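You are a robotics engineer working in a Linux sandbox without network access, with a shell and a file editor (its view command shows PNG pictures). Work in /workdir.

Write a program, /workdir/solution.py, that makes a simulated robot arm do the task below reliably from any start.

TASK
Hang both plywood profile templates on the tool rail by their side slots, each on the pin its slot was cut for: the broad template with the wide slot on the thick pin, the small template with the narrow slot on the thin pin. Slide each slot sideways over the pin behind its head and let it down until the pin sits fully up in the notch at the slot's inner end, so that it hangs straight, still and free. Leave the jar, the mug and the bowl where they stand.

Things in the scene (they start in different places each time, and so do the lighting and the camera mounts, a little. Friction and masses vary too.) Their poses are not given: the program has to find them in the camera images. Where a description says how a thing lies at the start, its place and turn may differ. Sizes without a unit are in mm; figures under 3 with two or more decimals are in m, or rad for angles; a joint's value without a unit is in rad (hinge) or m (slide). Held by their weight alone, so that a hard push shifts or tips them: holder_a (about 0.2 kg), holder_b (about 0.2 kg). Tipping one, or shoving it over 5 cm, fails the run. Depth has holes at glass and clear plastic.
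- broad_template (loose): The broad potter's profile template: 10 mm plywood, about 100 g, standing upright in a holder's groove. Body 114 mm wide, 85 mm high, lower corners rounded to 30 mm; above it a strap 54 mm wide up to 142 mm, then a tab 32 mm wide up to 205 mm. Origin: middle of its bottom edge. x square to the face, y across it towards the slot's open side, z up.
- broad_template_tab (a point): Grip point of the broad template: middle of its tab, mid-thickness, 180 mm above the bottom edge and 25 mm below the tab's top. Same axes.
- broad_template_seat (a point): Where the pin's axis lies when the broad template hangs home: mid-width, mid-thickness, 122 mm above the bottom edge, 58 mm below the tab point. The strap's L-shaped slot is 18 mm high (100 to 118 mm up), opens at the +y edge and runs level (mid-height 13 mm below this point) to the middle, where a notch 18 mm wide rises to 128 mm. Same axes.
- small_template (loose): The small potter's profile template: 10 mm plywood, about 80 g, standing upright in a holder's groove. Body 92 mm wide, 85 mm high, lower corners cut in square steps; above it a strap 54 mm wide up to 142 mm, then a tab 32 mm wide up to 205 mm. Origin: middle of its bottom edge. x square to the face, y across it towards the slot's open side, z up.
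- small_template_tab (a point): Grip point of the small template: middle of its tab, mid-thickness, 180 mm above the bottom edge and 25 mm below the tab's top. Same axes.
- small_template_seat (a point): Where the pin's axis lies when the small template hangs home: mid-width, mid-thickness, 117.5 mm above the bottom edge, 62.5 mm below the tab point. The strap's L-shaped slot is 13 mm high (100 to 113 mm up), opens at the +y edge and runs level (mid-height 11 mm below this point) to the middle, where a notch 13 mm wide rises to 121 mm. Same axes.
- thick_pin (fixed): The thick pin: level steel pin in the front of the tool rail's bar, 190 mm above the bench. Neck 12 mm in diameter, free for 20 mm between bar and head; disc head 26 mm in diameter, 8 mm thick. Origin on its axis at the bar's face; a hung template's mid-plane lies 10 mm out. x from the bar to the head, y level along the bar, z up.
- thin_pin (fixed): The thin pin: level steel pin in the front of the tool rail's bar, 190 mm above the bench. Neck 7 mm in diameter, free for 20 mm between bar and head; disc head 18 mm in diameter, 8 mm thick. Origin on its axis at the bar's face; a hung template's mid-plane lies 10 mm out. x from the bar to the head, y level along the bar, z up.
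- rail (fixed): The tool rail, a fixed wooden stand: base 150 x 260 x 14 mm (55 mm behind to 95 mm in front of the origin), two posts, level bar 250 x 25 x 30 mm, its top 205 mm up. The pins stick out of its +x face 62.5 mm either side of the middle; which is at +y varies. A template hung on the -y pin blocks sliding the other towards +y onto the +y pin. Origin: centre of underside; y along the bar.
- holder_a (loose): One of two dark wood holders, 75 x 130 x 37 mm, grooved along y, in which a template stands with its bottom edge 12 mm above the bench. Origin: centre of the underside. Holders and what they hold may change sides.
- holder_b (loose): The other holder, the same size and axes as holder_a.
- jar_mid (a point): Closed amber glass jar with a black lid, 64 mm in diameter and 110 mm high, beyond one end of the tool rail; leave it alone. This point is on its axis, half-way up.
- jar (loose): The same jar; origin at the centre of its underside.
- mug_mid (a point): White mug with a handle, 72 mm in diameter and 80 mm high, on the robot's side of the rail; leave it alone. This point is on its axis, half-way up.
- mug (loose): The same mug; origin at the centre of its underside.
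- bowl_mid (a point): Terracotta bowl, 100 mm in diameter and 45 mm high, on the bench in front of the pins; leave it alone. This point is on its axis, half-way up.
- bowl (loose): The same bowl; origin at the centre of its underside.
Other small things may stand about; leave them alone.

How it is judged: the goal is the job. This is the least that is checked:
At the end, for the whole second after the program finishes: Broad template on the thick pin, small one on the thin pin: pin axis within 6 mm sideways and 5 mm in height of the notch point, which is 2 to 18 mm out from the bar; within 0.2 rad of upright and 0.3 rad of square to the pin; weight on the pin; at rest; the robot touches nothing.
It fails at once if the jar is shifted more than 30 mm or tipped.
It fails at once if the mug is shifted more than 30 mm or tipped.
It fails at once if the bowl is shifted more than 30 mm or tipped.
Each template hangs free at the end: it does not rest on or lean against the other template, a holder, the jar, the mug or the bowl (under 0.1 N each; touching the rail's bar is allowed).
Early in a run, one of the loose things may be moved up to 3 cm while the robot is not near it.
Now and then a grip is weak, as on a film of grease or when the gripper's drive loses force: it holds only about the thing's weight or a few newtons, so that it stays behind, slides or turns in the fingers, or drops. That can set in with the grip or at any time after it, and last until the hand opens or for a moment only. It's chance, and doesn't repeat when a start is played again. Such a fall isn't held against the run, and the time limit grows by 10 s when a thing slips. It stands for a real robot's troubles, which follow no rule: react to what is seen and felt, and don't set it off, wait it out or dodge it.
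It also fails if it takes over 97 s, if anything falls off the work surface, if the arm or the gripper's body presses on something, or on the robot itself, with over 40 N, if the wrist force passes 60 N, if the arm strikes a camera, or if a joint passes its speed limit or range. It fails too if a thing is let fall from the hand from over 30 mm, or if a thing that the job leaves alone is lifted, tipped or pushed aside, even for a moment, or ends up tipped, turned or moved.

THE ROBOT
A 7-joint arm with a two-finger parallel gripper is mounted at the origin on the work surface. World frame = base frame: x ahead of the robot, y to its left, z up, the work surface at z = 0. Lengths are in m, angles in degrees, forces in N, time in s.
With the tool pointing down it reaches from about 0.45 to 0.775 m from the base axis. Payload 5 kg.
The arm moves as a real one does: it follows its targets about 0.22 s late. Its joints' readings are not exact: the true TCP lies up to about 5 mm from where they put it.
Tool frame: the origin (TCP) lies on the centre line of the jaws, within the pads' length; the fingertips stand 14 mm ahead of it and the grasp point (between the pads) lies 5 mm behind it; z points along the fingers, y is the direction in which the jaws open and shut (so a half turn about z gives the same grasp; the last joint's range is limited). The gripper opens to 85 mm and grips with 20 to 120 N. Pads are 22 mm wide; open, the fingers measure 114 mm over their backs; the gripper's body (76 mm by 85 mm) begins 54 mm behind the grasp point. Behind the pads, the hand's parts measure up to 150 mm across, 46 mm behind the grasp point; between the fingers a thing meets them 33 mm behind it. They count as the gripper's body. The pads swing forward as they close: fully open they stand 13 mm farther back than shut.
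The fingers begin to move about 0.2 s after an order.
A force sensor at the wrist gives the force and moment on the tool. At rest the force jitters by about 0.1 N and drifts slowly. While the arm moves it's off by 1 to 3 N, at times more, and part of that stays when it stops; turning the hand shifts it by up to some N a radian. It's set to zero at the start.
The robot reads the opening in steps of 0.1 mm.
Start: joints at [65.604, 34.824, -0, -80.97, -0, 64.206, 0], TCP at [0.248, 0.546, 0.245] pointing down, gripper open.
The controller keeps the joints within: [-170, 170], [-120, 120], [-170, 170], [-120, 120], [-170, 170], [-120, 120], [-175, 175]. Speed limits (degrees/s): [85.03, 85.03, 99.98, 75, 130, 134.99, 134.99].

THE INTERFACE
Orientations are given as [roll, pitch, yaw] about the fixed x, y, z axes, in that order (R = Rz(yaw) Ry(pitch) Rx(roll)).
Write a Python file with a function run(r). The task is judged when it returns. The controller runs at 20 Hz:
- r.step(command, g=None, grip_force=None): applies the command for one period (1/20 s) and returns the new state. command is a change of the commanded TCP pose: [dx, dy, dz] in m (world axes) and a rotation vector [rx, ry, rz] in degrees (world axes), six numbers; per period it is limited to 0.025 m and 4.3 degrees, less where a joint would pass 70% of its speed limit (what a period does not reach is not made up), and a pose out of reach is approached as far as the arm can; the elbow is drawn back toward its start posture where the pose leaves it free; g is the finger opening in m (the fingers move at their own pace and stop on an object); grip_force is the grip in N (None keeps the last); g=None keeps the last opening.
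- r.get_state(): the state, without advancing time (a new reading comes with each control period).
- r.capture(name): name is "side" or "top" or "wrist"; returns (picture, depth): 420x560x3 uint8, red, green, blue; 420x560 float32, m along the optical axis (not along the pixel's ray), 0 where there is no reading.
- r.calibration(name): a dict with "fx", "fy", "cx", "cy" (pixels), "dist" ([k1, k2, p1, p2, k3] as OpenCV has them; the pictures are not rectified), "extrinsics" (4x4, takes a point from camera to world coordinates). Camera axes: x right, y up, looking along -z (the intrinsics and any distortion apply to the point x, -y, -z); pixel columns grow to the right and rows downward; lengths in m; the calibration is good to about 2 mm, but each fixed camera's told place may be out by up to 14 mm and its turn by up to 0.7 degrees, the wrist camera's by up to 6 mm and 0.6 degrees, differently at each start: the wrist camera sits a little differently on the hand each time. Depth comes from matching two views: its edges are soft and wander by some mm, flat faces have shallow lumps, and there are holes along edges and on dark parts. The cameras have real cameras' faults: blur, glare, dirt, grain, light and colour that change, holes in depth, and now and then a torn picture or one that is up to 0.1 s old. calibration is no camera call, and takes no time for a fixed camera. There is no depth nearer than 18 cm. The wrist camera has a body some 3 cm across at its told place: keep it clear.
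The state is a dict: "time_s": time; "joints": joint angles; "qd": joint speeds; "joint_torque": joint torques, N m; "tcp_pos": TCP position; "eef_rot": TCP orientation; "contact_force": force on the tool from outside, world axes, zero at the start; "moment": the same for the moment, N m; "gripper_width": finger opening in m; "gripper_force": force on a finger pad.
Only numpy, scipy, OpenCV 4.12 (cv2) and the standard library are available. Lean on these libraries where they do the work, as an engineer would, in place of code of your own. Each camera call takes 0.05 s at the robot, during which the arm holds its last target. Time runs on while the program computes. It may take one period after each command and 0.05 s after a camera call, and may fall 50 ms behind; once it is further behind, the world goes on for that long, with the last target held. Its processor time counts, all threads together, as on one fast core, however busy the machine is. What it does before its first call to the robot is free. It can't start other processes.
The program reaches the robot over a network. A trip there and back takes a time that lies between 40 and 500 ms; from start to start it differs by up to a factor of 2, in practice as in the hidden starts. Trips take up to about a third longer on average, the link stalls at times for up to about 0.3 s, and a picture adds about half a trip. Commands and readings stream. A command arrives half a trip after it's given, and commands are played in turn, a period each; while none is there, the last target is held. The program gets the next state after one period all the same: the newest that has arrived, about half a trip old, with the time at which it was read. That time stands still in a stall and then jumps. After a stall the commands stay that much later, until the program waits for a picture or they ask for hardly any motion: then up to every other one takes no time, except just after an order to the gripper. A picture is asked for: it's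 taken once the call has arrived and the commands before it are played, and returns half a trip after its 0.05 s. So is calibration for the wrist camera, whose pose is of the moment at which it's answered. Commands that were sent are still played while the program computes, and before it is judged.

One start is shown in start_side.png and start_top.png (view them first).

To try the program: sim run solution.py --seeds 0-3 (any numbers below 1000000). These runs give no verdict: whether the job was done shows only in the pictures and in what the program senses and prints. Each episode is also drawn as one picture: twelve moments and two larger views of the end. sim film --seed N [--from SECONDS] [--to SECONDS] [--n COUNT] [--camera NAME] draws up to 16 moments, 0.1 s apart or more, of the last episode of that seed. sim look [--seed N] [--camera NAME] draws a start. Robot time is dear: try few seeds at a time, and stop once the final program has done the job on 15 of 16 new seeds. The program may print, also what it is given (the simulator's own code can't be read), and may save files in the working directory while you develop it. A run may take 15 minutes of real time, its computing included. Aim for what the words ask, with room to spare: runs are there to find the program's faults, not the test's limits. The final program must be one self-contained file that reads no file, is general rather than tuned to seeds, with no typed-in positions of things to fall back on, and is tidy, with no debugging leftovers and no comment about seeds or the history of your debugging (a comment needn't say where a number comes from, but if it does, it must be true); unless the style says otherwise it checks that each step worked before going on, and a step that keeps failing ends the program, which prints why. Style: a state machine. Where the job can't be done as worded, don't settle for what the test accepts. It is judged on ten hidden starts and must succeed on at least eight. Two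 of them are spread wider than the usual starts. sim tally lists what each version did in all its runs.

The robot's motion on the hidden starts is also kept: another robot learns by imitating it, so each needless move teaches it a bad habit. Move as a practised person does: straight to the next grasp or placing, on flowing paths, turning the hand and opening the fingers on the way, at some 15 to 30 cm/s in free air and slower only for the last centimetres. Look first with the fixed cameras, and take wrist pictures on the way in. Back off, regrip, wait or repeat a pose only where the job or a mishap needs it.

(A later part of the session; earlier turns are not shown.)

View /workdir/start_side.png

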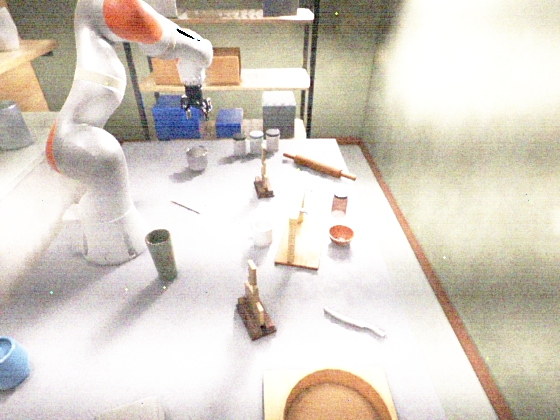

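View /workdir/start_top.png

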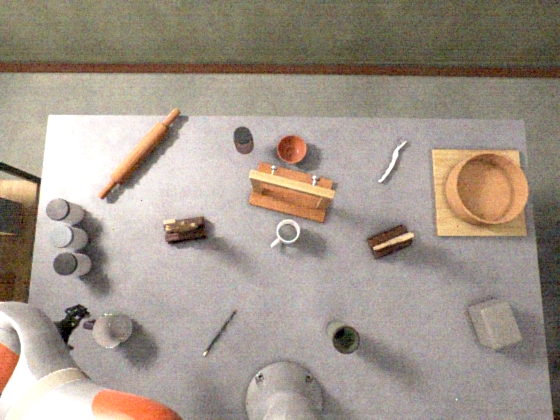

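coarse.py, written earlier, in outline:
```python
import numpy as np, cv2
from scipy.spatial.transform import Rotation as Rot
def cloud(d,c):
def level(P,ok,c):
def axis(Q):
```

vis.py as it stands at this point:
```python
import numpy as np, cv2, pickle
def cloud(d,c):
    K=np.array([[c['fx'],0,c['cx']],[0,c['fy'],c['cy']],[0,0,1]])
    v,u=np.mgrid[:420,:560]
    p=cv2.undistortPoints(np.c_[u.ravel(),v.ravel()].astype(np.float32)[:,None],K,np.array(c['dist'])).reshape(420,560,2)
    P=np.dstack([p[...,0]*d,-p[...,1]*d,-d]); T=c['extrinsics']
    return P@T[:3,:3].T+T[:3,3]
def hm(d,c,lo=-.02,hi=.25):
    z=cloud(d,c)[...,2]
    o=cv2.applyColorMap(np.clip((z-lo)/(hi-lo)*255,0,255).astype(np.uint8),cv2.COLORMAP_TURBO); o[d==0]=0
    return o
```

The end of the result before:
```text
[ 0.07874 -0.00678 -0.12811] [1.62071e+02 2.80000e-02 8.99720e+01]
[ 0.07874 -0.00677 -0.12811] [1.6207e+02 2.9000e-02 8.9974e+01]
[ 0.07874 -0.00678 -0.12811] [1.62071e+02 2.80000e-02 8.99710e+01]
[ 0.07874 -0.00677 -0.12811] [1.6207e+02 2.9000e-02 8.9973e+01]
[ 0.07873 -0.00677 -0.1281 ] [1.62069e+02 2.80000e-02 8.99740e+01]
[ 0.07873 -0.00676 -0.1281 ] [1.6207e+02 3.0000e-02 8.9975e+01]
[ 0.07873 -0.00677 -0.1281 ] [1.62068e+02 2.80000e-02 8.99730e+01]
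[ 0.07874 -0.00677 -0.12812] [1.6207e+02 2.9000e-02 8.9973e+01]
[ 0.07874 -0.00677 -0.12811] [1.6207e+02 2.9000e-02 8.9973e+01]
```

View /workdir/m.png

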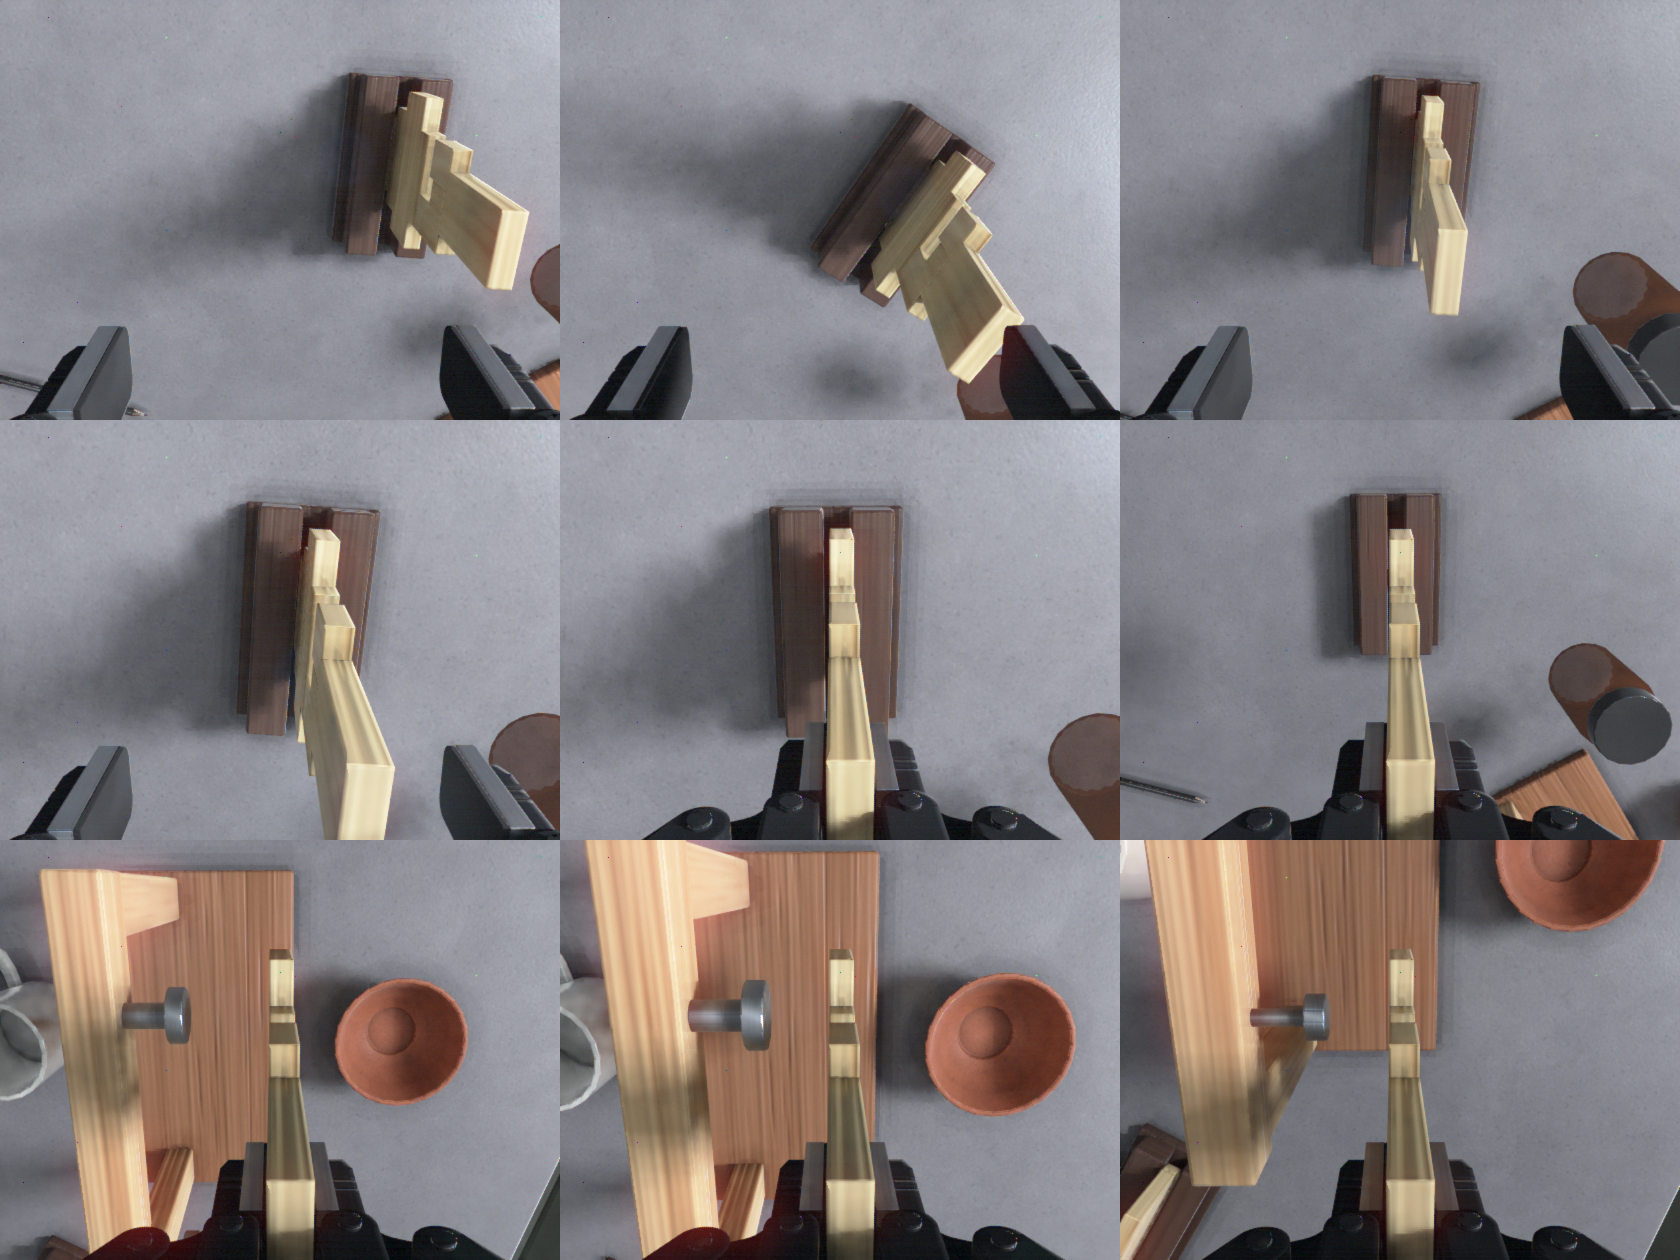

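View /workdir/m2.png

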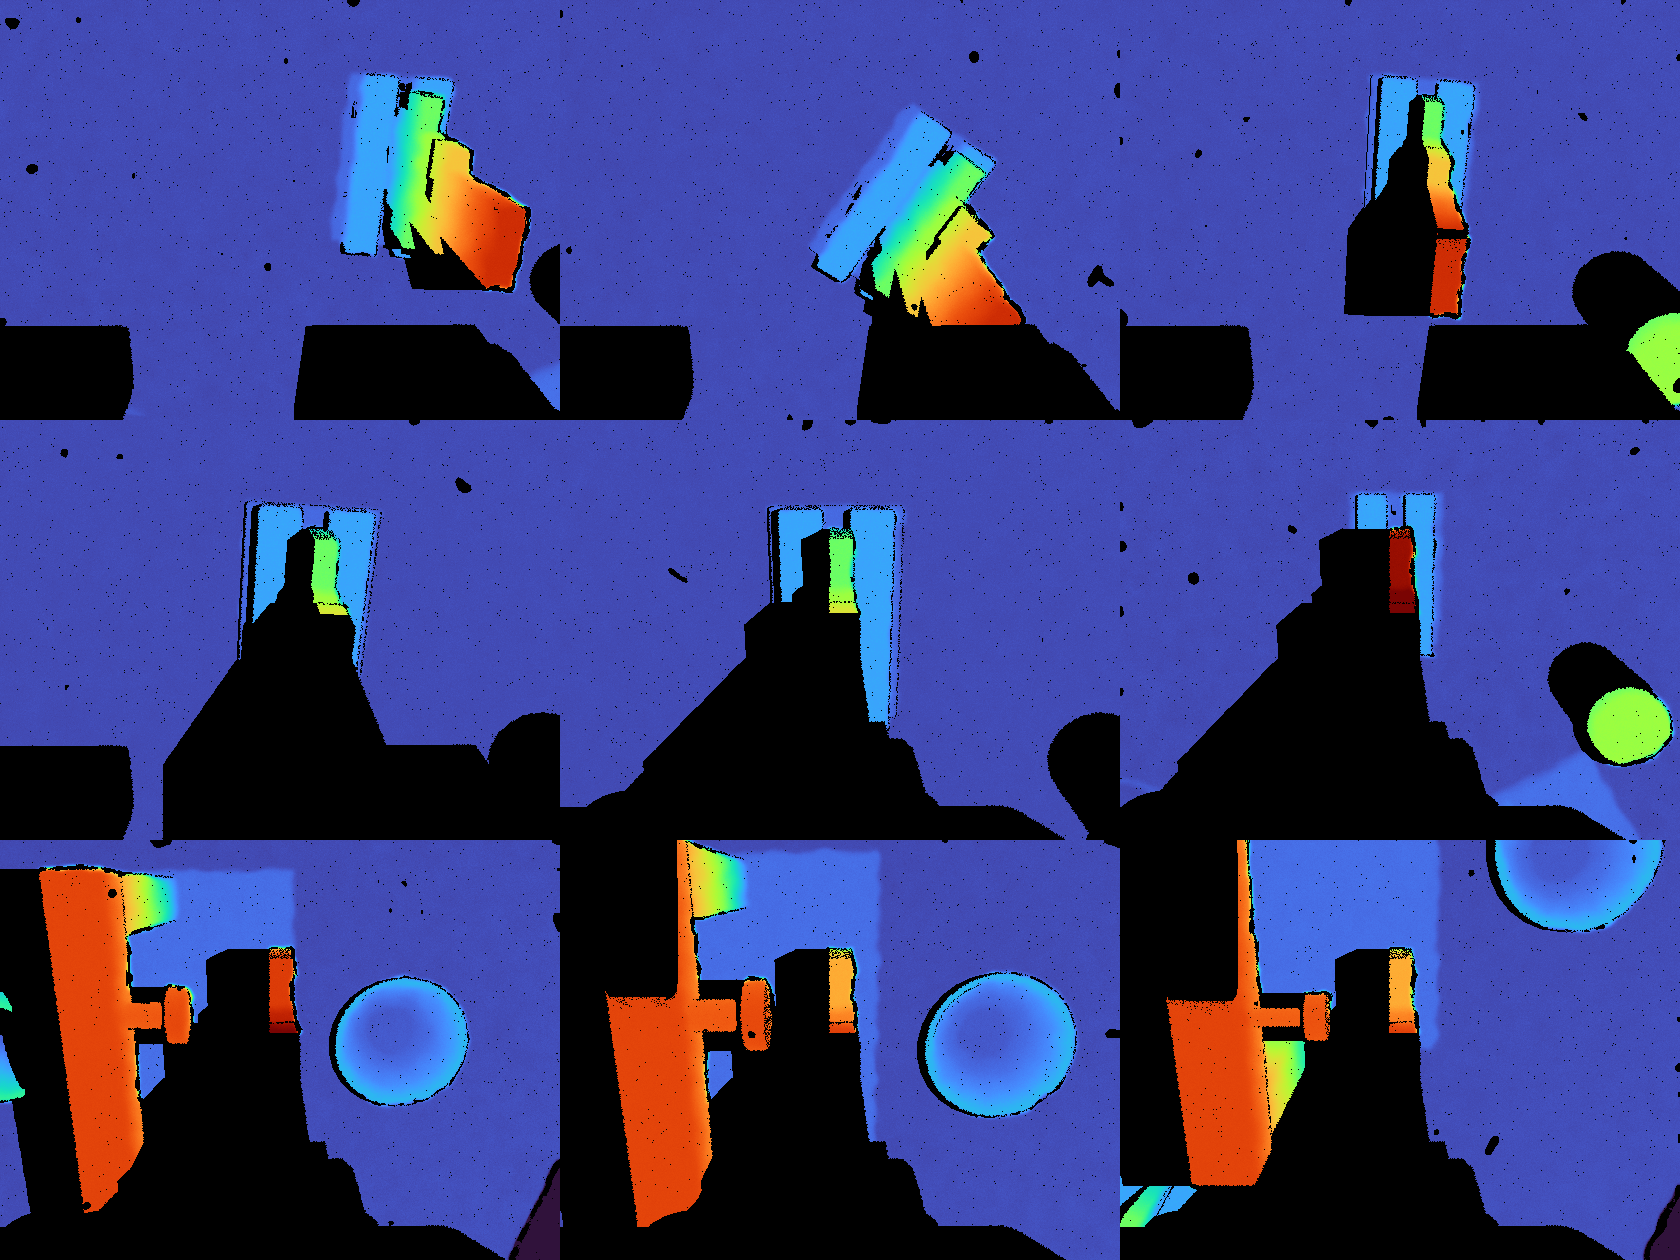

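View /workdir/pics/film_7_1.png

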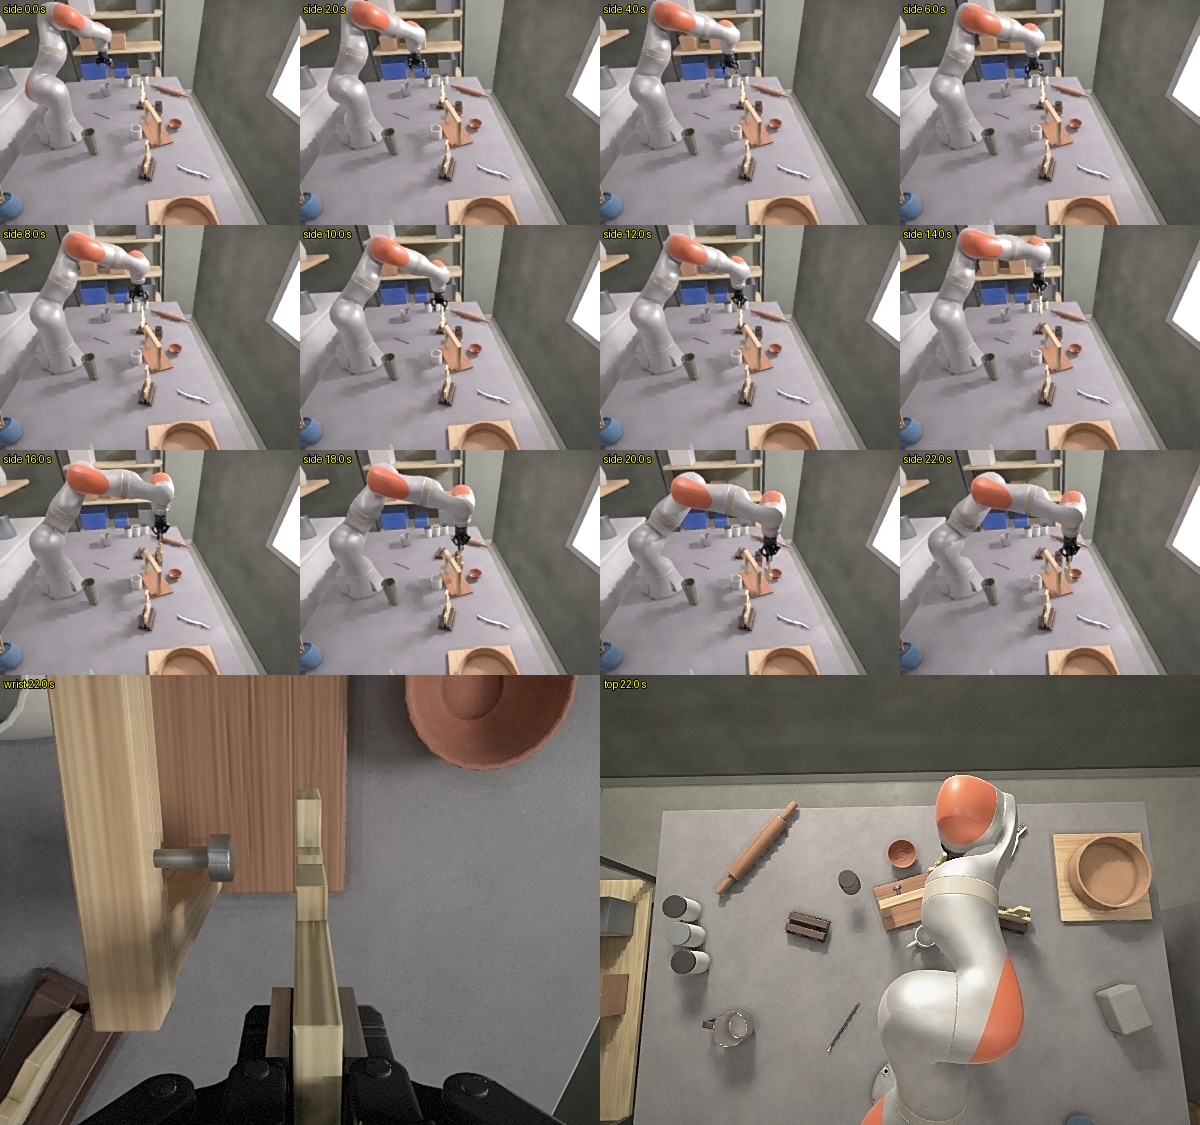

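```bash
cd /workdir; cat > t2.py <<'E'
from coarse import *
import pickle
g=pickle.load(open('d/e0.pkl','rb'))
def plot(Q,i,j,c,half,sc=4,C=None):
    n=int(2*half*1000*sc); o=np.full((n,n,3),255,np.uint8)
    for t in np.arange(-half,half,.01):
        k=int((t+half)*1000*sc); o[k]=220;o[:,k]=220
    u=((Q[:,i]-c[0]+half)*1000*sc).astype(int); v=((c[1]-Q[:,j]+half)*1000*sc).astype(int); m=(u>=0)&(u<n)&(v>=0)&(v<n)
    o[v[m],u[m]]=0 if C is None else C[m]
    return o
def loc(P,h):
    c,s=np.cos(h[1]),np.sin(h[1]); return (P-np.r_[h[0],0])@np.array([[c,-s,0],[s,c,0],[0,0,1]])
R=[]
for n,im,d,c,x in g['shots']:
    P=cloud(d,c)[d>0]; m=abs(P[:,2])<.008; A=np.c_[P[m,:2]-c['extrinsics'][:2,3],np.ones(m.sum())]; w=np.linalg.lstsq(A,P[m,2],rcond=None)[0]
    print(n,w.round(4),(A@w-P[m,2]).std().round(4),[np.median(P[abs(P[:,2]-z)<.007,2]).round(4) for z in (.037,.097,.205,.217) if (abs(P[:,2]-z)<.007).sum()>50])
    if n in 'ac':
        Q=loc(P,g['H'][0]); Q=Q[Q[:,2]>.045]
        R+= [plot(Q,1,2,(0,.14),.08),plot(Q,0,2,(0,.14),.08),plot(Q,0,1,(0,0),.08)]
    if n in 'g':
        Q=loc(P,g['rail']); Q=Q[Q[:,2]>.16]
        R+= [plot(Q,1,2,(0.06,.2),.08),plot(Q,0,2,(0.03,.2),.08),plot(Q,0,1,(0.03,0.06),.08)]
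cv2.imwrite('m.png',np.vstack([np.hstack(R[i:i+3]) for i in (0,3,6)]))
L=g['log']
for p,y,x in L[::3]: print(round(x['time_s'],2),((x['tcp_pos']-p)*1e3).round(1),x['contact_force'].round(2),x['moment'].round(3),x['gripper_width'],round(x['gripper_force'],1))
E
python3 t2.py
```

View /workdir/m.png

```text
a [0.0013 0.0001 0.0017] 0.0009 [np.float64(0.0383), np.float64(0.098), np.float64(0.2057), np.float64(0.2181)]
b [ 0.003  -0.0008  0.0015] 0.0009 [np.float64(0.0385), np.float64(0.098), np.float64(0.2049), np.float64(0.2173)]
c [0.0011 0.     0.0017] 0.0009 [np.float64(0.0385), np.float64(0.0991), np.float64(0.2057), np.float64(0.2186)]
d [0.0011 0.0004 0.0017] 0.0008 [np.float64(0.0385), np.float64(0.0986)]
e [0.0011 0.0004 0.0017] 0.0008 [np.float64(0.0386), np.float64(0.0984)]
f [ 0.0012 -0.0005  0.0019] 0.001 [np.float64(0.0386), np.float64(0.1015), np.float64(0.2191)]
g [ 0.0037 -0.0031  0.0016] 0.0012 [np.float64(0.0378), np.float64(0.097), np.float64(0.2065), np.float64(0.2113)]
h [ 0.0024 -0.0036  0.0016] 0.0012 [np.float64(0.0377), np.float64(0.0974), np.float64(0.2063)]
i [ 0.0035 -0.0012  0.0019] 0.0012 [np.float64(0.0386), np.float64(0.0976), np.float64(0.2067)]
0.53 [-0.3  0.3 -0.1] [ 0.15  0.03 -0.04] [ 0.    -0.003 -0.002] 0.085426 0.0
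0.67 [-5.1  4.6 -0.8] [-0.12  0.1   0.05] [-0.001  0.002  0.   ] 0.085426 0.0
0.83 [-14.7  13.1  -2.3] [-0.37  0.41  0.08] [0.016 0.016 0.   ] 0.085426 0.0
0.98 [-25.9  23.   -4.1] [-0.25  0.53  0.07] [0.02  0.01  0.004] 0.085426 0.0
1.13 [-36.4  32.5  -5.7] [-0.61  0.73 -0.17] [ 0.028  0.02  -0.004] 0.085426 0.0
1.28 [-44.9  40.1  -7.1] [-0.13  0.84  0.2 ] [ 0.021  0.017 -0.003] 0.085426 0.0
1.43 [-52.3  46.9  -8.2] [ 0.85  0.89 -0.42] [ 0.011  0.009 -0.003] 0.085426 0.0
1.57 [-57.3  51.4  -9. ] [-0.28  1.03 -0.75] [0.016 0.009 0.   ] 0.085426 0.0
1.73 [-58.4  52.7  -9.2] [-0.15  0.84 -0.22] [ 0.007  0.004 -0.001] 0.085426 0.0
1.88 [-59.6  53.7  -9.4] [0.26 0.8  0.88] [ 0.004 -0.004 -0.005] 0.085426 0.0
2.02 [-57.2  51.7  -9. ] [ 0.04  0.21 -0.3 ] [-0.001 -0.001 -0.   ] 0.085426 0.0
2.18 [-51.4  46.5  -8.1] [ 0.66  0.69 -0.34] [-0.009 -0.003 -0.002] 0.085426 0.0
2.32 [-46.9  42.4  -7.4] [0.85 0.4  0.35] [-0.002 -0.012 -0.002] 0.085426 0.0
2.48 [-36.6  33.2  -5.8] [ 0.44 -0.04 -0.26] [-0.014 -0.015  0.004] 0.085426 0.0
2.62 [-25.2  22.9  -4. ] [0.49 0.41 0.55] [-0.014 -0.026  0.003] 0.085426 0.0
2.78 [-12.4  11.3  -2. ] [0.48 0.28 0.77] [-0.016 -0.029  0.009] 0.085426 0.0
2.92 [-4.8  4.4 -0.8] [ 0.19 -0.22  0.12] [-0.026 -0.027  0.006] 0.085426 0.0
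3.08 [-1.2  1.1 -0.2] [0.36 0.06 0.02] [-0.009 -0.018  0.006] 0.085426 0.0
3.75 [ 0. -0.  0.] [ 0.35  0.46 -0.04] [-0.001  0.001 -0.006] 0.085426 0.0
3.89 [-3.   0.9  2.1] [ 0.24  0.46 -0.06] [ 0.001 -0.003  0.003] 0.085426 0.0
4.05 [-10.1   3.1   7. ] [-0.13  0.73  0.01] [-0.002  0.007  0.003] 0.085426 0.0
4.2 [-16.8   5.1  11.7] [-0.29  0.02  0.25] [ 0.004  0.016 -0.008] 0.085426 0.0
4.34 [-19.3   5.8  13.4] [-0.05  0.28  0.35] [-0.001  0.014 -0.002] 0.085426 0.0
4.5 [-14.5   4.4  10.1] [0.45 0.72 0.69] [ 0.001 -0.004 -0.006] 0.085426 0.0
4.64 [-7.5  2.3  5.2] [1.2  0.2  0.15] [-0.002 -0.02   0.001] 0.085426 0.0
4.79 [-2.5  0.7  1.7] [0.56 0.44 0.1 ] [-0.002 -0.028 -0.006] 0.085426 0.0
4.94 [-0.6  0.2  0.4] [0.66 0.47 0.06] [ 0.002 -0.013 -0.002] 0.085426 0.0
5.58 [-0.5  0.1  0. ] [0.31 0.62 0.24] [ 0.006 -0.009 -0.004] 0.085426 0.0
5.74 [-6.7  2.   0. ] [0.27 0.75 0.26] [ 0.007 -0.002 -0.005] 0.085426 0.0
5.9 [-16.9   5.1   0. ] [-0.21  1.01  0.18] [ 0.014  0.017 -0.002] 0.085426 0.0
6.05 [-24.6   7.4   0. ] [0.27 0.36 0.46] [ 0.005  0.018 -0.007] 0.085426 0.0
6.19 [-25.3   7.6  -0. ] [-0.02  1.31 -0.06] [0.001 0.009 0.003] 0.085426 0.0
6.34 [-17.2   5.2  -0. ] [-0.42  0.33 -0.52] [-0.002 -0.     0.003] 0.085426 0.0
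6.5 [-7.5  2.3 -0. ] [ 0.81 -0.24 -0.24] [-0.005 -0.029 -0.006] 0.085426 0.0
6.64 [-2.4  0.7 -0. ] [0.49 0.1  0.16] [-0.001 -0.028 -0.006] 0.085426 0.0
6.8 [-0.6  0.1 -0. ] [ 0.19  0.38 -0.39] [-0.    -0.014 -0.003] 0.085426 0.0
7.44 [ 0.  -0.   1.9] [0.1  0.2  0.15] [-0.    -0.004  0.002] 0.085426 0.0
7.61 [ 0.   0.  10.4] [0.2  0.36 0.15] [-0.002 -0.003 -0.003] 0.085426 0.0
7.76 [ 0.   0.  22.8] [ 0.38 -0.15  0.95] [ 0.004 -0.007 -0.003] 0.085426 0.0
7.9 [ 0.1  0.  33.3] [0.11 0.17 0.5 ] [-0.003 -0.001  0.003] 0.085426 0.0
8.07 [ 0.   0.  37.5] [-0.47  1.04  0.32] [0.005 0.002 0.005] 0.085426 0.0
8.21 [ 0.1  0.1 37.2] [ 0.13  0.86 -0.35] [-0.002 -0.005  0.004] 0.085426 0.0
8.36 [ 0.1  0.1 29.1] [-0.21 -0.01 -0.11] [ 0.001 -0.005  0.001] 0.085426 0.0
8.52 [ 0.1  0.1 15.4] [-0.2   0.4  -0.09] [ 0.001 -0.003  0.006] 0.085426 0.0
8.67 [-0.  -0.   5.7] [-0.17  0.36 -0.61] [-0.    -0.003  0.004] 0.085426 0.0
8.82 [-0.  -0.   1.5] [ 0.08  0.07 -0.01] [ 0.008 -0.009  0.006] 0.085426 0.0
9.48 [ 0. -0.  0.] [0.13 0.34 0.23] [ 0.003 -0.005 -0.   ] 0.085426 0.0
9.63 [ 0. -0.  0.] [0.35 0.33 0.01] [ 0.002 -0.003  0.005] 0.085426 0.0
9.78 [-0.  0.  0.] [0.29 0.21 0.06] [ 0.003 -0.005  0.003] 0.085426 0.0
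9.92 [-0.  0.  0.] [0.04 0.09 0.1 ] [-0.001 -0.009 -0.003] 0.07986 0.0
10.08 [ 0. -0. -0.] [0.16 0.2  0.24] [ 0.006 -0.005 -0.002] 0.056628 0.0
10.22 [0. 0. 0.] [0.06 0.2  0.08] [ 0.006 -0.002 -0.   ] 0.034848 0.0
10.38 [0.3 0.1 0.1] [ 7.1  -2.52 17.5 ] [-0.289 -2.925  0.045] 0.010285 51.0
10.53 [0.2 0.1 0.3] [0.69 0.34 5.91] [ 0.17  -0.16  -0.001] 0.009317 61.1
10.68 [0.2 0.1 0.3] [0.51 0.45 6.03] [ 0.176 -0.167 -0.006] 0.009317 61.1
11.34 [0.2 0.1 0.3] [0.74 0.18 5.97] [ 0.081 -0.265 -0.018] 0.009317 61.1
11.5 [ 0.2  0.1 -7.6] [0.86 0.2  6.08] [ 0.076 -0.262 -0.018] 0.009317 61.1
11.65 [  0.2   0.1 -28. ] [0.77 0.65 0.77] [ 0.166 -0.153 -0.004] 0.009317 60.3
11.8 [ -0.1  -0.  -51.7] [ 0.16  0.34 -1.64] [-0.004 -0.009 -0.005] 0.009317 60.1
11.95 [ -0.   -0.  -68.6] [ 0.52 -0.02 -1.39] [-0.002 -0.003  0.002] 0.009317 60.1
12.1 [  0.2   0.1 -73.9] [ 1.07  0.81 -2.44] [-0.008 -0.002  0.001] 0.009317 60.1
12.25 [  0.3   0.2 -66.3] [ 0.14  0.54 -0.77] [ 0.001 -0.006 -0.   ] 0.009317 60.1
12.4 [  0.4   0.3 -45.8] [ 0.5  -0.2   0.25] [-0.009 -0.003  0.003] 0.009317 60.1
12.55 [  0.4   0.2 -21.7] [0.69 0.26 0.78] [-0.007 -0.008 -0.004] 0.009317 60.1
12.69 [ 0.2  0.1 -7.5] [-0.13  0.35  0.71] [-0.007  0.     0.001] 0.009317 60.1
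12.83 [ 0.1  0.1 -2.1] [ 0.33  0.16 -0.52] [-0.01  -0.003 -0.002] 0.009317 60.1
13.49 [-0.5  0.7 -0. ] [ 0.32  0.23 -0.79] [-0.006 -0.003 -0.003] 0.009317 60.1
13.62 [-6.5 10.5 -0. ] [ 0.52  0.25 -0.68] [ 0.001 -0.008 -0.005] 0.009317 60.1
13.8 [-17.7  28.7  -0. ] [ 0.18  0.52 -0.89] [ 0.023  0.016 -0.005] 0.009317 60.1
13.93 [-30.3  49.2  -0. ] [-0.42  1.27 -0.99] [ 0.043  0.033 -0.003] 0.009317 60.1
14.1 [-37.5  61.2  -0. ] [-0.35  1.12 -0.6 ] [ 0.038  0.027 -0.003] 0.009317 60.1
14.24 [-41.4  67.7  -0. ] [-0.13  0.6   0.23] [ 0.019  0.014 -0.   ] 0.009317 60.0
14.4 [-38.4  63.1  -0. ] [ 0.26  0.9  -0.14] [ 0.004 -0.003 -0.007] 0.009317 60.0
14.55 [-30.9  51.   -0. ] [ 0.06  0.75 -0.97] [-0.019 -0.013 -0.001] 0.009317 60.0
14.69 [-19.3  32.5   0.1] [ 0.9  -0.21 -0.84] [-0.035 -0.031 -0.003] 0.009317 60.0
14.84 [-11.   24.1   1.7] [ 0.97  0.21 -0.44] [-0.049 -0.039 -0.001] 0.009317 60.0
14.99 [-10.1  32.8   4.9] [ 0.79  0.15 -0.43] [-0.021 -0.034 -0.005] 0.009317 60.0
15.15 [-13.6  49.6   8.3] [ 0.07  0.79 -0.82] [ 0.035 -0.002  0.   ] 0.009317 60.0
15.29 [-17.4  65.1  11.1] [-0.23  1.63 -0.96] [ 0.046  0.003 -0.003] 0.009317 60.0
15.44 [-19.5  73.6  12.6] [ 0.41  0.82 -0.11] [ 0.029 -0.004 -0.012] 0.009317 60.0
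15.53 [-22.5  84.9  14.6] [ 0.06  1.47 -0.75] [ 0.015 -0.005 -0.011] 0.009317 60.0
15.75 [-17.4  66.4  11.4] [ 0.43  1.21 -1.71] [-0.016 -0.024 -0.007] 0.009317 60.0
15.9 [-13.8  52.8   9.1] [ 0.49  0.49 -1.73] [-0.033 -0.014 -0.007] 0.009317 60.0
16.04 [-8.5 33.   5.6] [ 0.44 -0.05 -1.44] [-0.039 -0.016 -0.006] 0.009317 60.0
16.2 [-3.5 13.6  2.3] [ 0.01  0.06 -0.81] [-0.052 -0.021 -0.005] 0.009317 60.0
16.35 [-1.   4.   0.6] [ 0.36 -0.31 -0.96] [-0.051 -0.014 -0.006] 0.009317 60.0
16.49 [-0.3  1.1  0.1] [ 0.24  0.45 -0.79] [-0.017 -0.015 -0.006] 0.009317 60.0
17.18 [1.8 2.1 6.8] [ 0.21  0.7  -0.79] [-0.004 -0.006 -0.   ] 0.009317 60.0
17.32 [ 8.1  9.3 30. ] [ 0.26  0.74 -0.53] [-0.005 -0.007 -0.006] 0.009317 60.0
17.47 [11.1 12.6 41. ] [1.09 1.14 0.77] [ 0.024 -0.038 -0.009] 0.009317 60.0
17.62 [ 7.2  7.9 25.4] [ 0.09  0.9  -0.44] [-0.001 -0.011 -0.005] 0.009317 60.0
17.76 [ 3.   3.2 10.3] [ 0.01  0.46 -1.83] [-0.027  0.011 -0.004] 0.009317 60.0
17.92 [0.8 0.8 2.6] [ 0.69  0.62 -1.11] [-0.01  -0.011 -0.008] 0.009317 60.0
18.58 [-0.3  1.1 -0. ] [ 0.43  0.38 -0.57] [-0.003 -0.012 -0.006] 0.009317 60.0
18.71 [-4.1 15.2 -0. ] [ 0.29  0.3  -0.68] [-0.003 -0.01  -0.004] 0.009317 60.0
18.88 [-10.7  39.7  -0. ] [ 0.21  0.92 -0.43] [ 0.033  0.    -0.008] 0.009317 60.0
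19.03 [-16.5  61.9  -0. ] [-0.32  1.68 -0.67] [ 0.061  0.016 -0.01 ] 0.009317 60.0
19.18 [-18.8  70.9   0. ] [-0.54  1.1  -0.94] [ 0.043  0.002 -0.007] 0.009317 60.0
19.33 [-16.6  63.5   0. ] [ 0.35  0.41 -0.63] [ 0.005 -0.008 -0.004] 0.009317 60.0
19.48 [-10.2  39.9   0. ] [ 0.22 -0.36 -0.95] [-0.033 -0.022 -0.012] 0.009317 60.0
19.63 [-4.3 17.  -0. ] [ 0.47 -0.63 -0.77] [-0.075 -0.027 -0.002] 0.009317 60.0
19.77 [-1.3  5.2 -0.1] [ 1.04 -0.87 -1.04] [-0.065 -0.024 -0.005] 0.009317 60.0
19.93 [-0.3  1.2 -0.1] [ 0.41  0.23 -0.85] [-0.027 -0.012 -0.006] 0.009317 60.0
```

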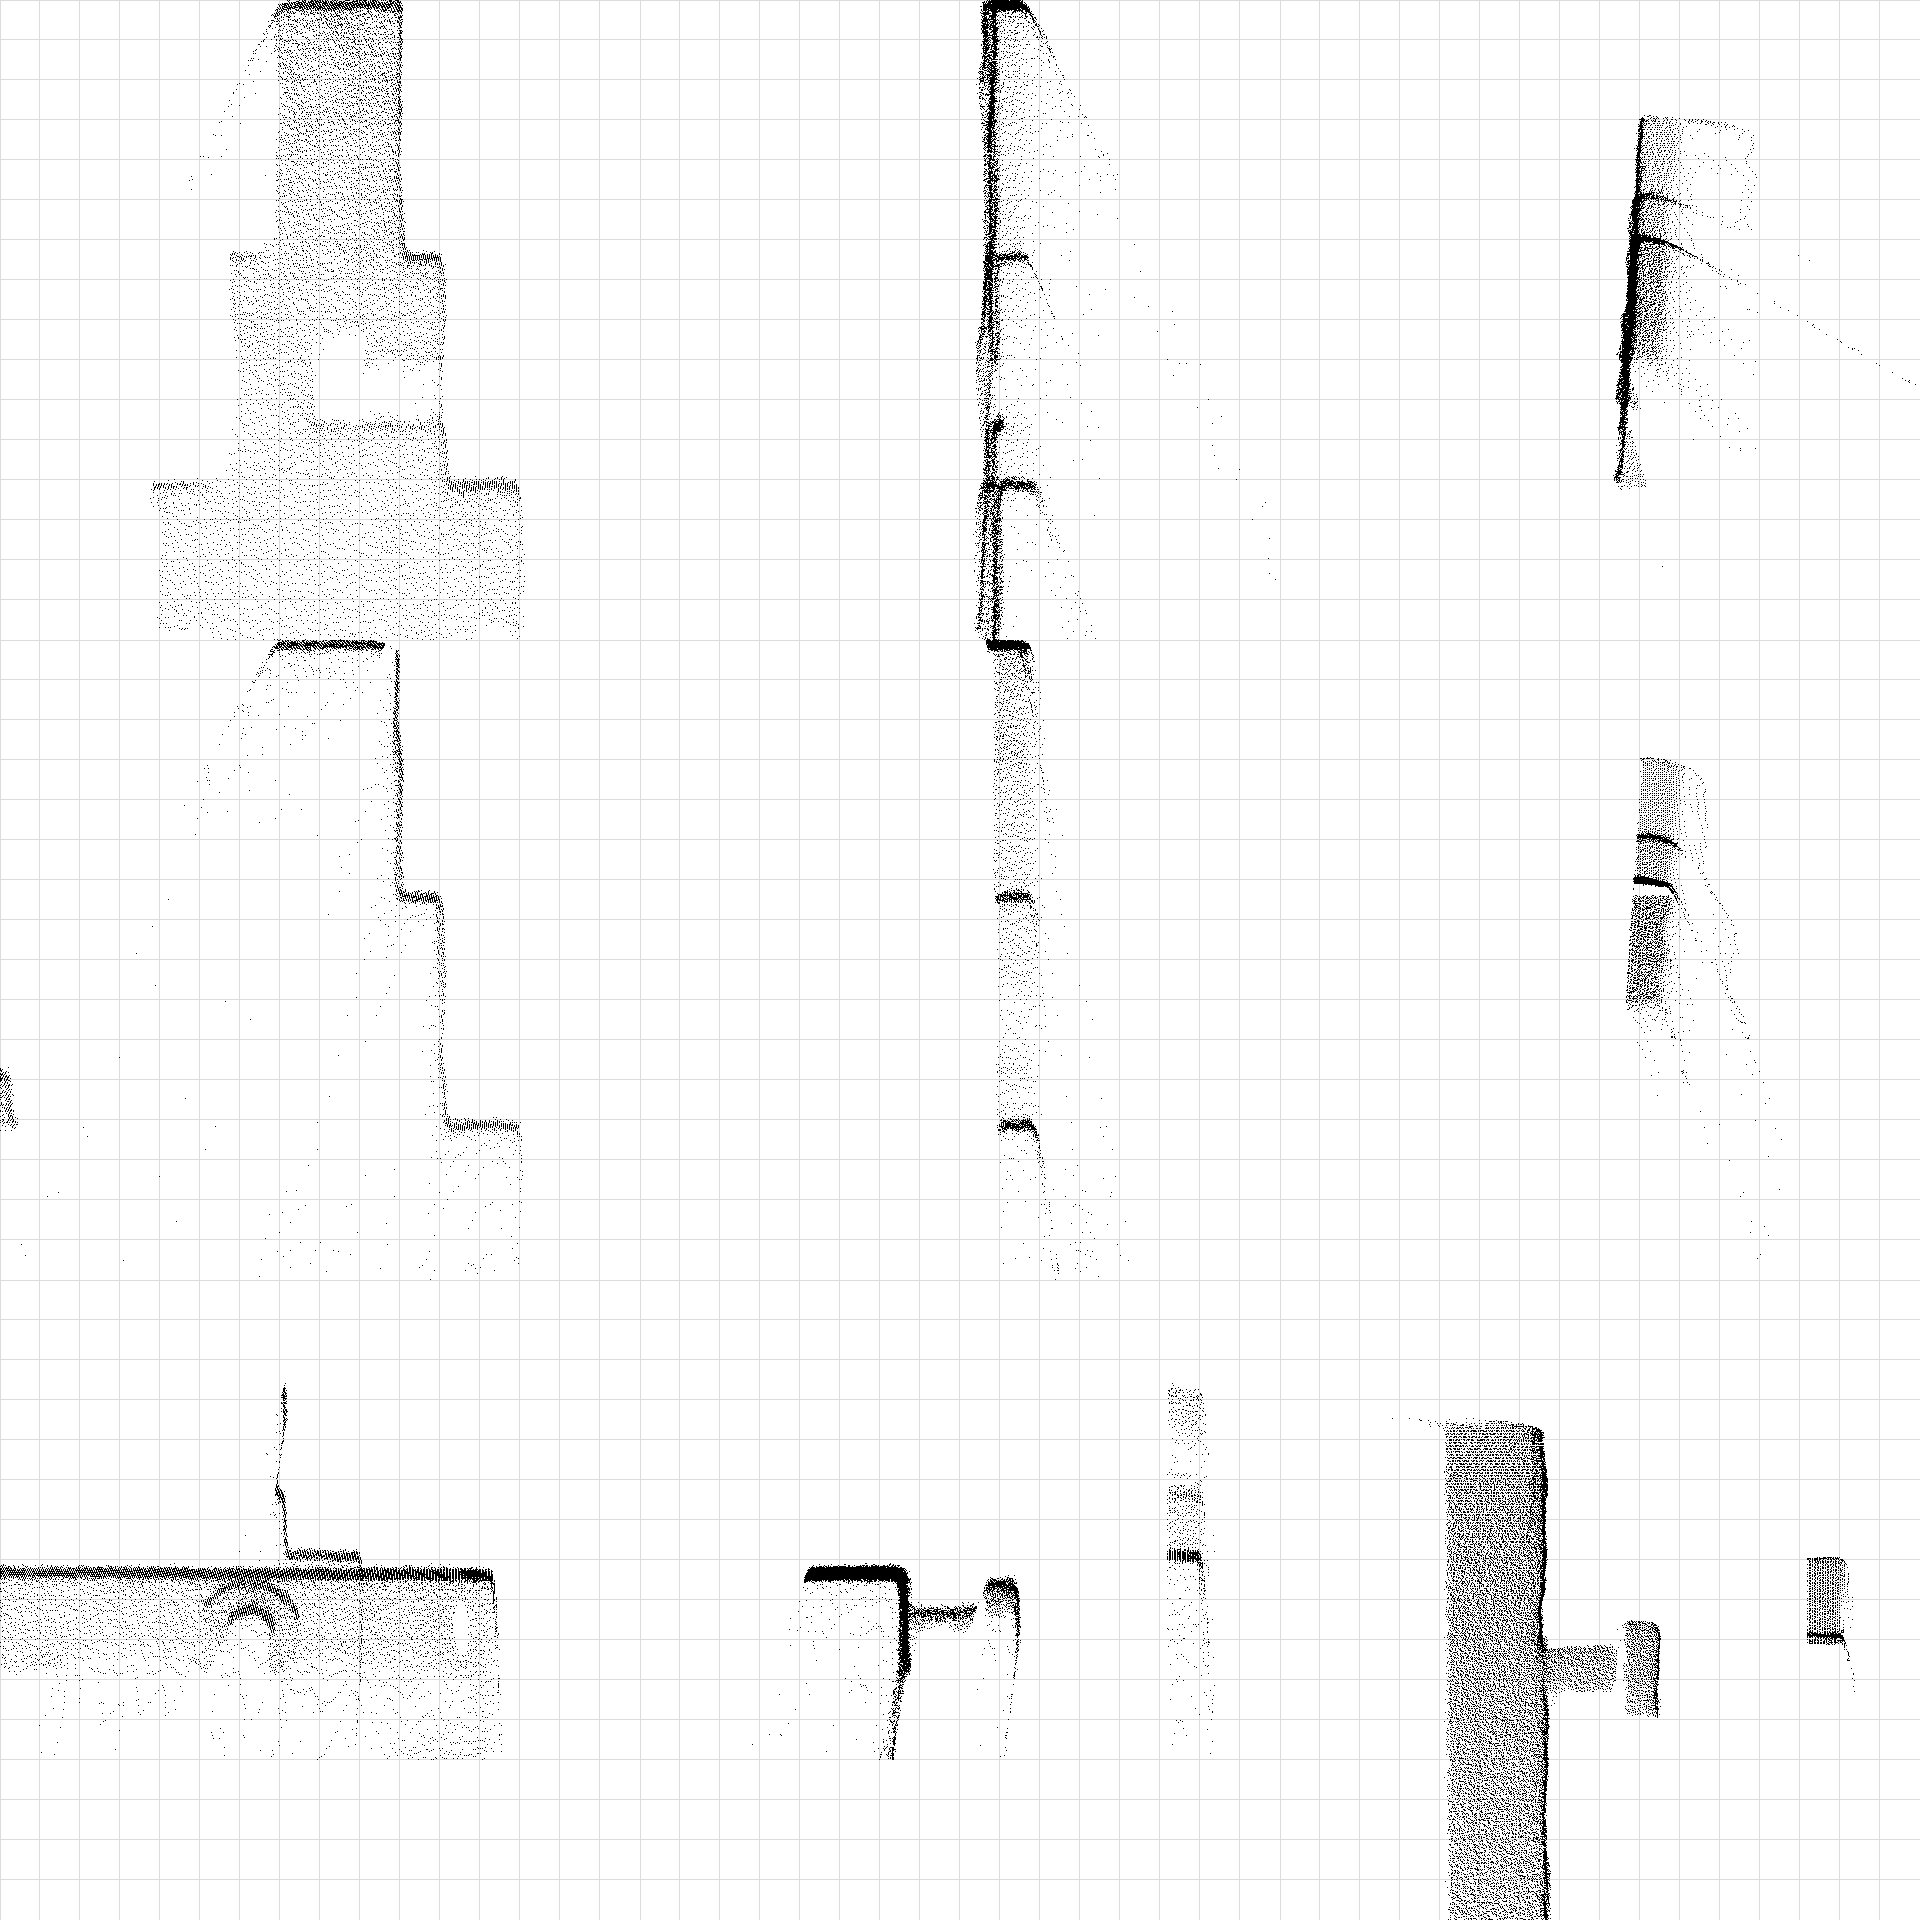

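```bash
cd /workdir; cat > t3.py <<'E'
from coarse import *
import pickle
def proj(X,c):
    T=np.linalg.inv(c['extrinsics']); q=(X@T[:3,:3].T+T[:3,3])*[1,-1,-1]
    K=np.array([[c['fx'],0,c['cx']],[0,c['fy'],c['cy']],[0,0,1]])
    return cv2.projectPoints(q.reshape(-1,3),np.zeros(3),np.zeros(3),K,c['dist'])[0].reshape(X.shape[:-1]+(2,)).astype(np.float32)
from vis import hm
rows=[]
for k in range(6):
    g=pickle.load(open(f'd/g{k}.pkl','rb'))
    im,d,c=g['top'][1]; r,H=coarse(im,d,c); row=[]
    for h,z,w in ((r,.2,50),(H[0],.1,32),(H[1],.1,32)):
        u,v=proj(np.r_[h[0],z],c).astype(int)
        for X in (im[...,::-1],hm(d,c)): row.append(cv2.resize(X[v-24:v+24,u-w:u+w],None,fx=4,fy=4,interpolation=0))
    rows.append(np.hstack(row))
    im,d,c=g['wrist'][0]; s=g['s']
    T=np.eye(4);T[:3,:3]=Rot.from_euler('xyz',s['eef_rot'],degrees=True).as_matrix();T[:3,3]=s['tcp_pos']
    X=np.linalg.inv(T)@c['extrinsics']
    m=cv2.morphologyEx((d==0).astype(np.uint8),cv2.MORPH_OPEN,np.ones((5,5)))
    top=np.argmax(m[280:,60:110].mean(1)>.5)+280
    e=np.where(np.diff(m[top+4].astype(int))<0)[0]
    print(X[:3,3].round(4),Rot.from_matrix(X[:3,:3]).as_euler('xyz',degrees=True).round(2),top,e,proj(np.array([[.011,-.0427,.001],[.011,.0427,.001]])@T[:3,:3].T+T[:3,3],c).round(1).tolist(),c['fx'],c['cx'])
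cv2.imwrite('m.png',np.vstack(rows))
E
python3 t3.py
```

View /workdir/m.png

```text
[ 0.0787 -0.0068 -0.1281] [1.6207e+02 3.0000e-02 8.9970e+01] 331 [149 502] [[138.8000030517578, 308.5], [455.70001220703125, 308.6000061035156]] 532.1750000000001 272.5
[ 0.0787 -0.0068 -0.1281] [1.6207e+02 3.0000e-02 8.9970e+01] 319 [141 497] [[138.89999389648438, 308.5], [455.70001220703125, 308.70001220703125]] 532.1750000000001 272.5
[ 0.0787 -0.0068 -0.1281] [1.6207e+02 3.0000e-02 8.9970e+01] 326 [128 479] [[138.89999389648438, 308.5], [455.70001220703125, 308.70001220703125]] 532.1750000000001 272.5
[ 0.0787 -0.0068 -0.1281] [1.6207e+02 3.0000e-02 8.9970e+01] 305 [147 231 489] [[138.89999389648438, 308.5], [455.70001220703125, 308.6000061035156]] 532.1750000000001 272.5
[ 0.0787 -0.0068 -0.1281] [1.6207e+02 3.0000e-02 8.9970e+01] 328 [147 491] [[138.89999389648438, 308.5], [455.70001220703125, 308.70001220703125]] 532.1750000000001 272.5
[ 0.0787 -0.0068 -0.1281] [1.6207e+02 3.0000e-02 8.9970e+01] 297 [150 233 496] [[138.89999389648438, 308.5], [455.70001220703125, 308.70001220703125]] 532.1750000000001 272.5
```

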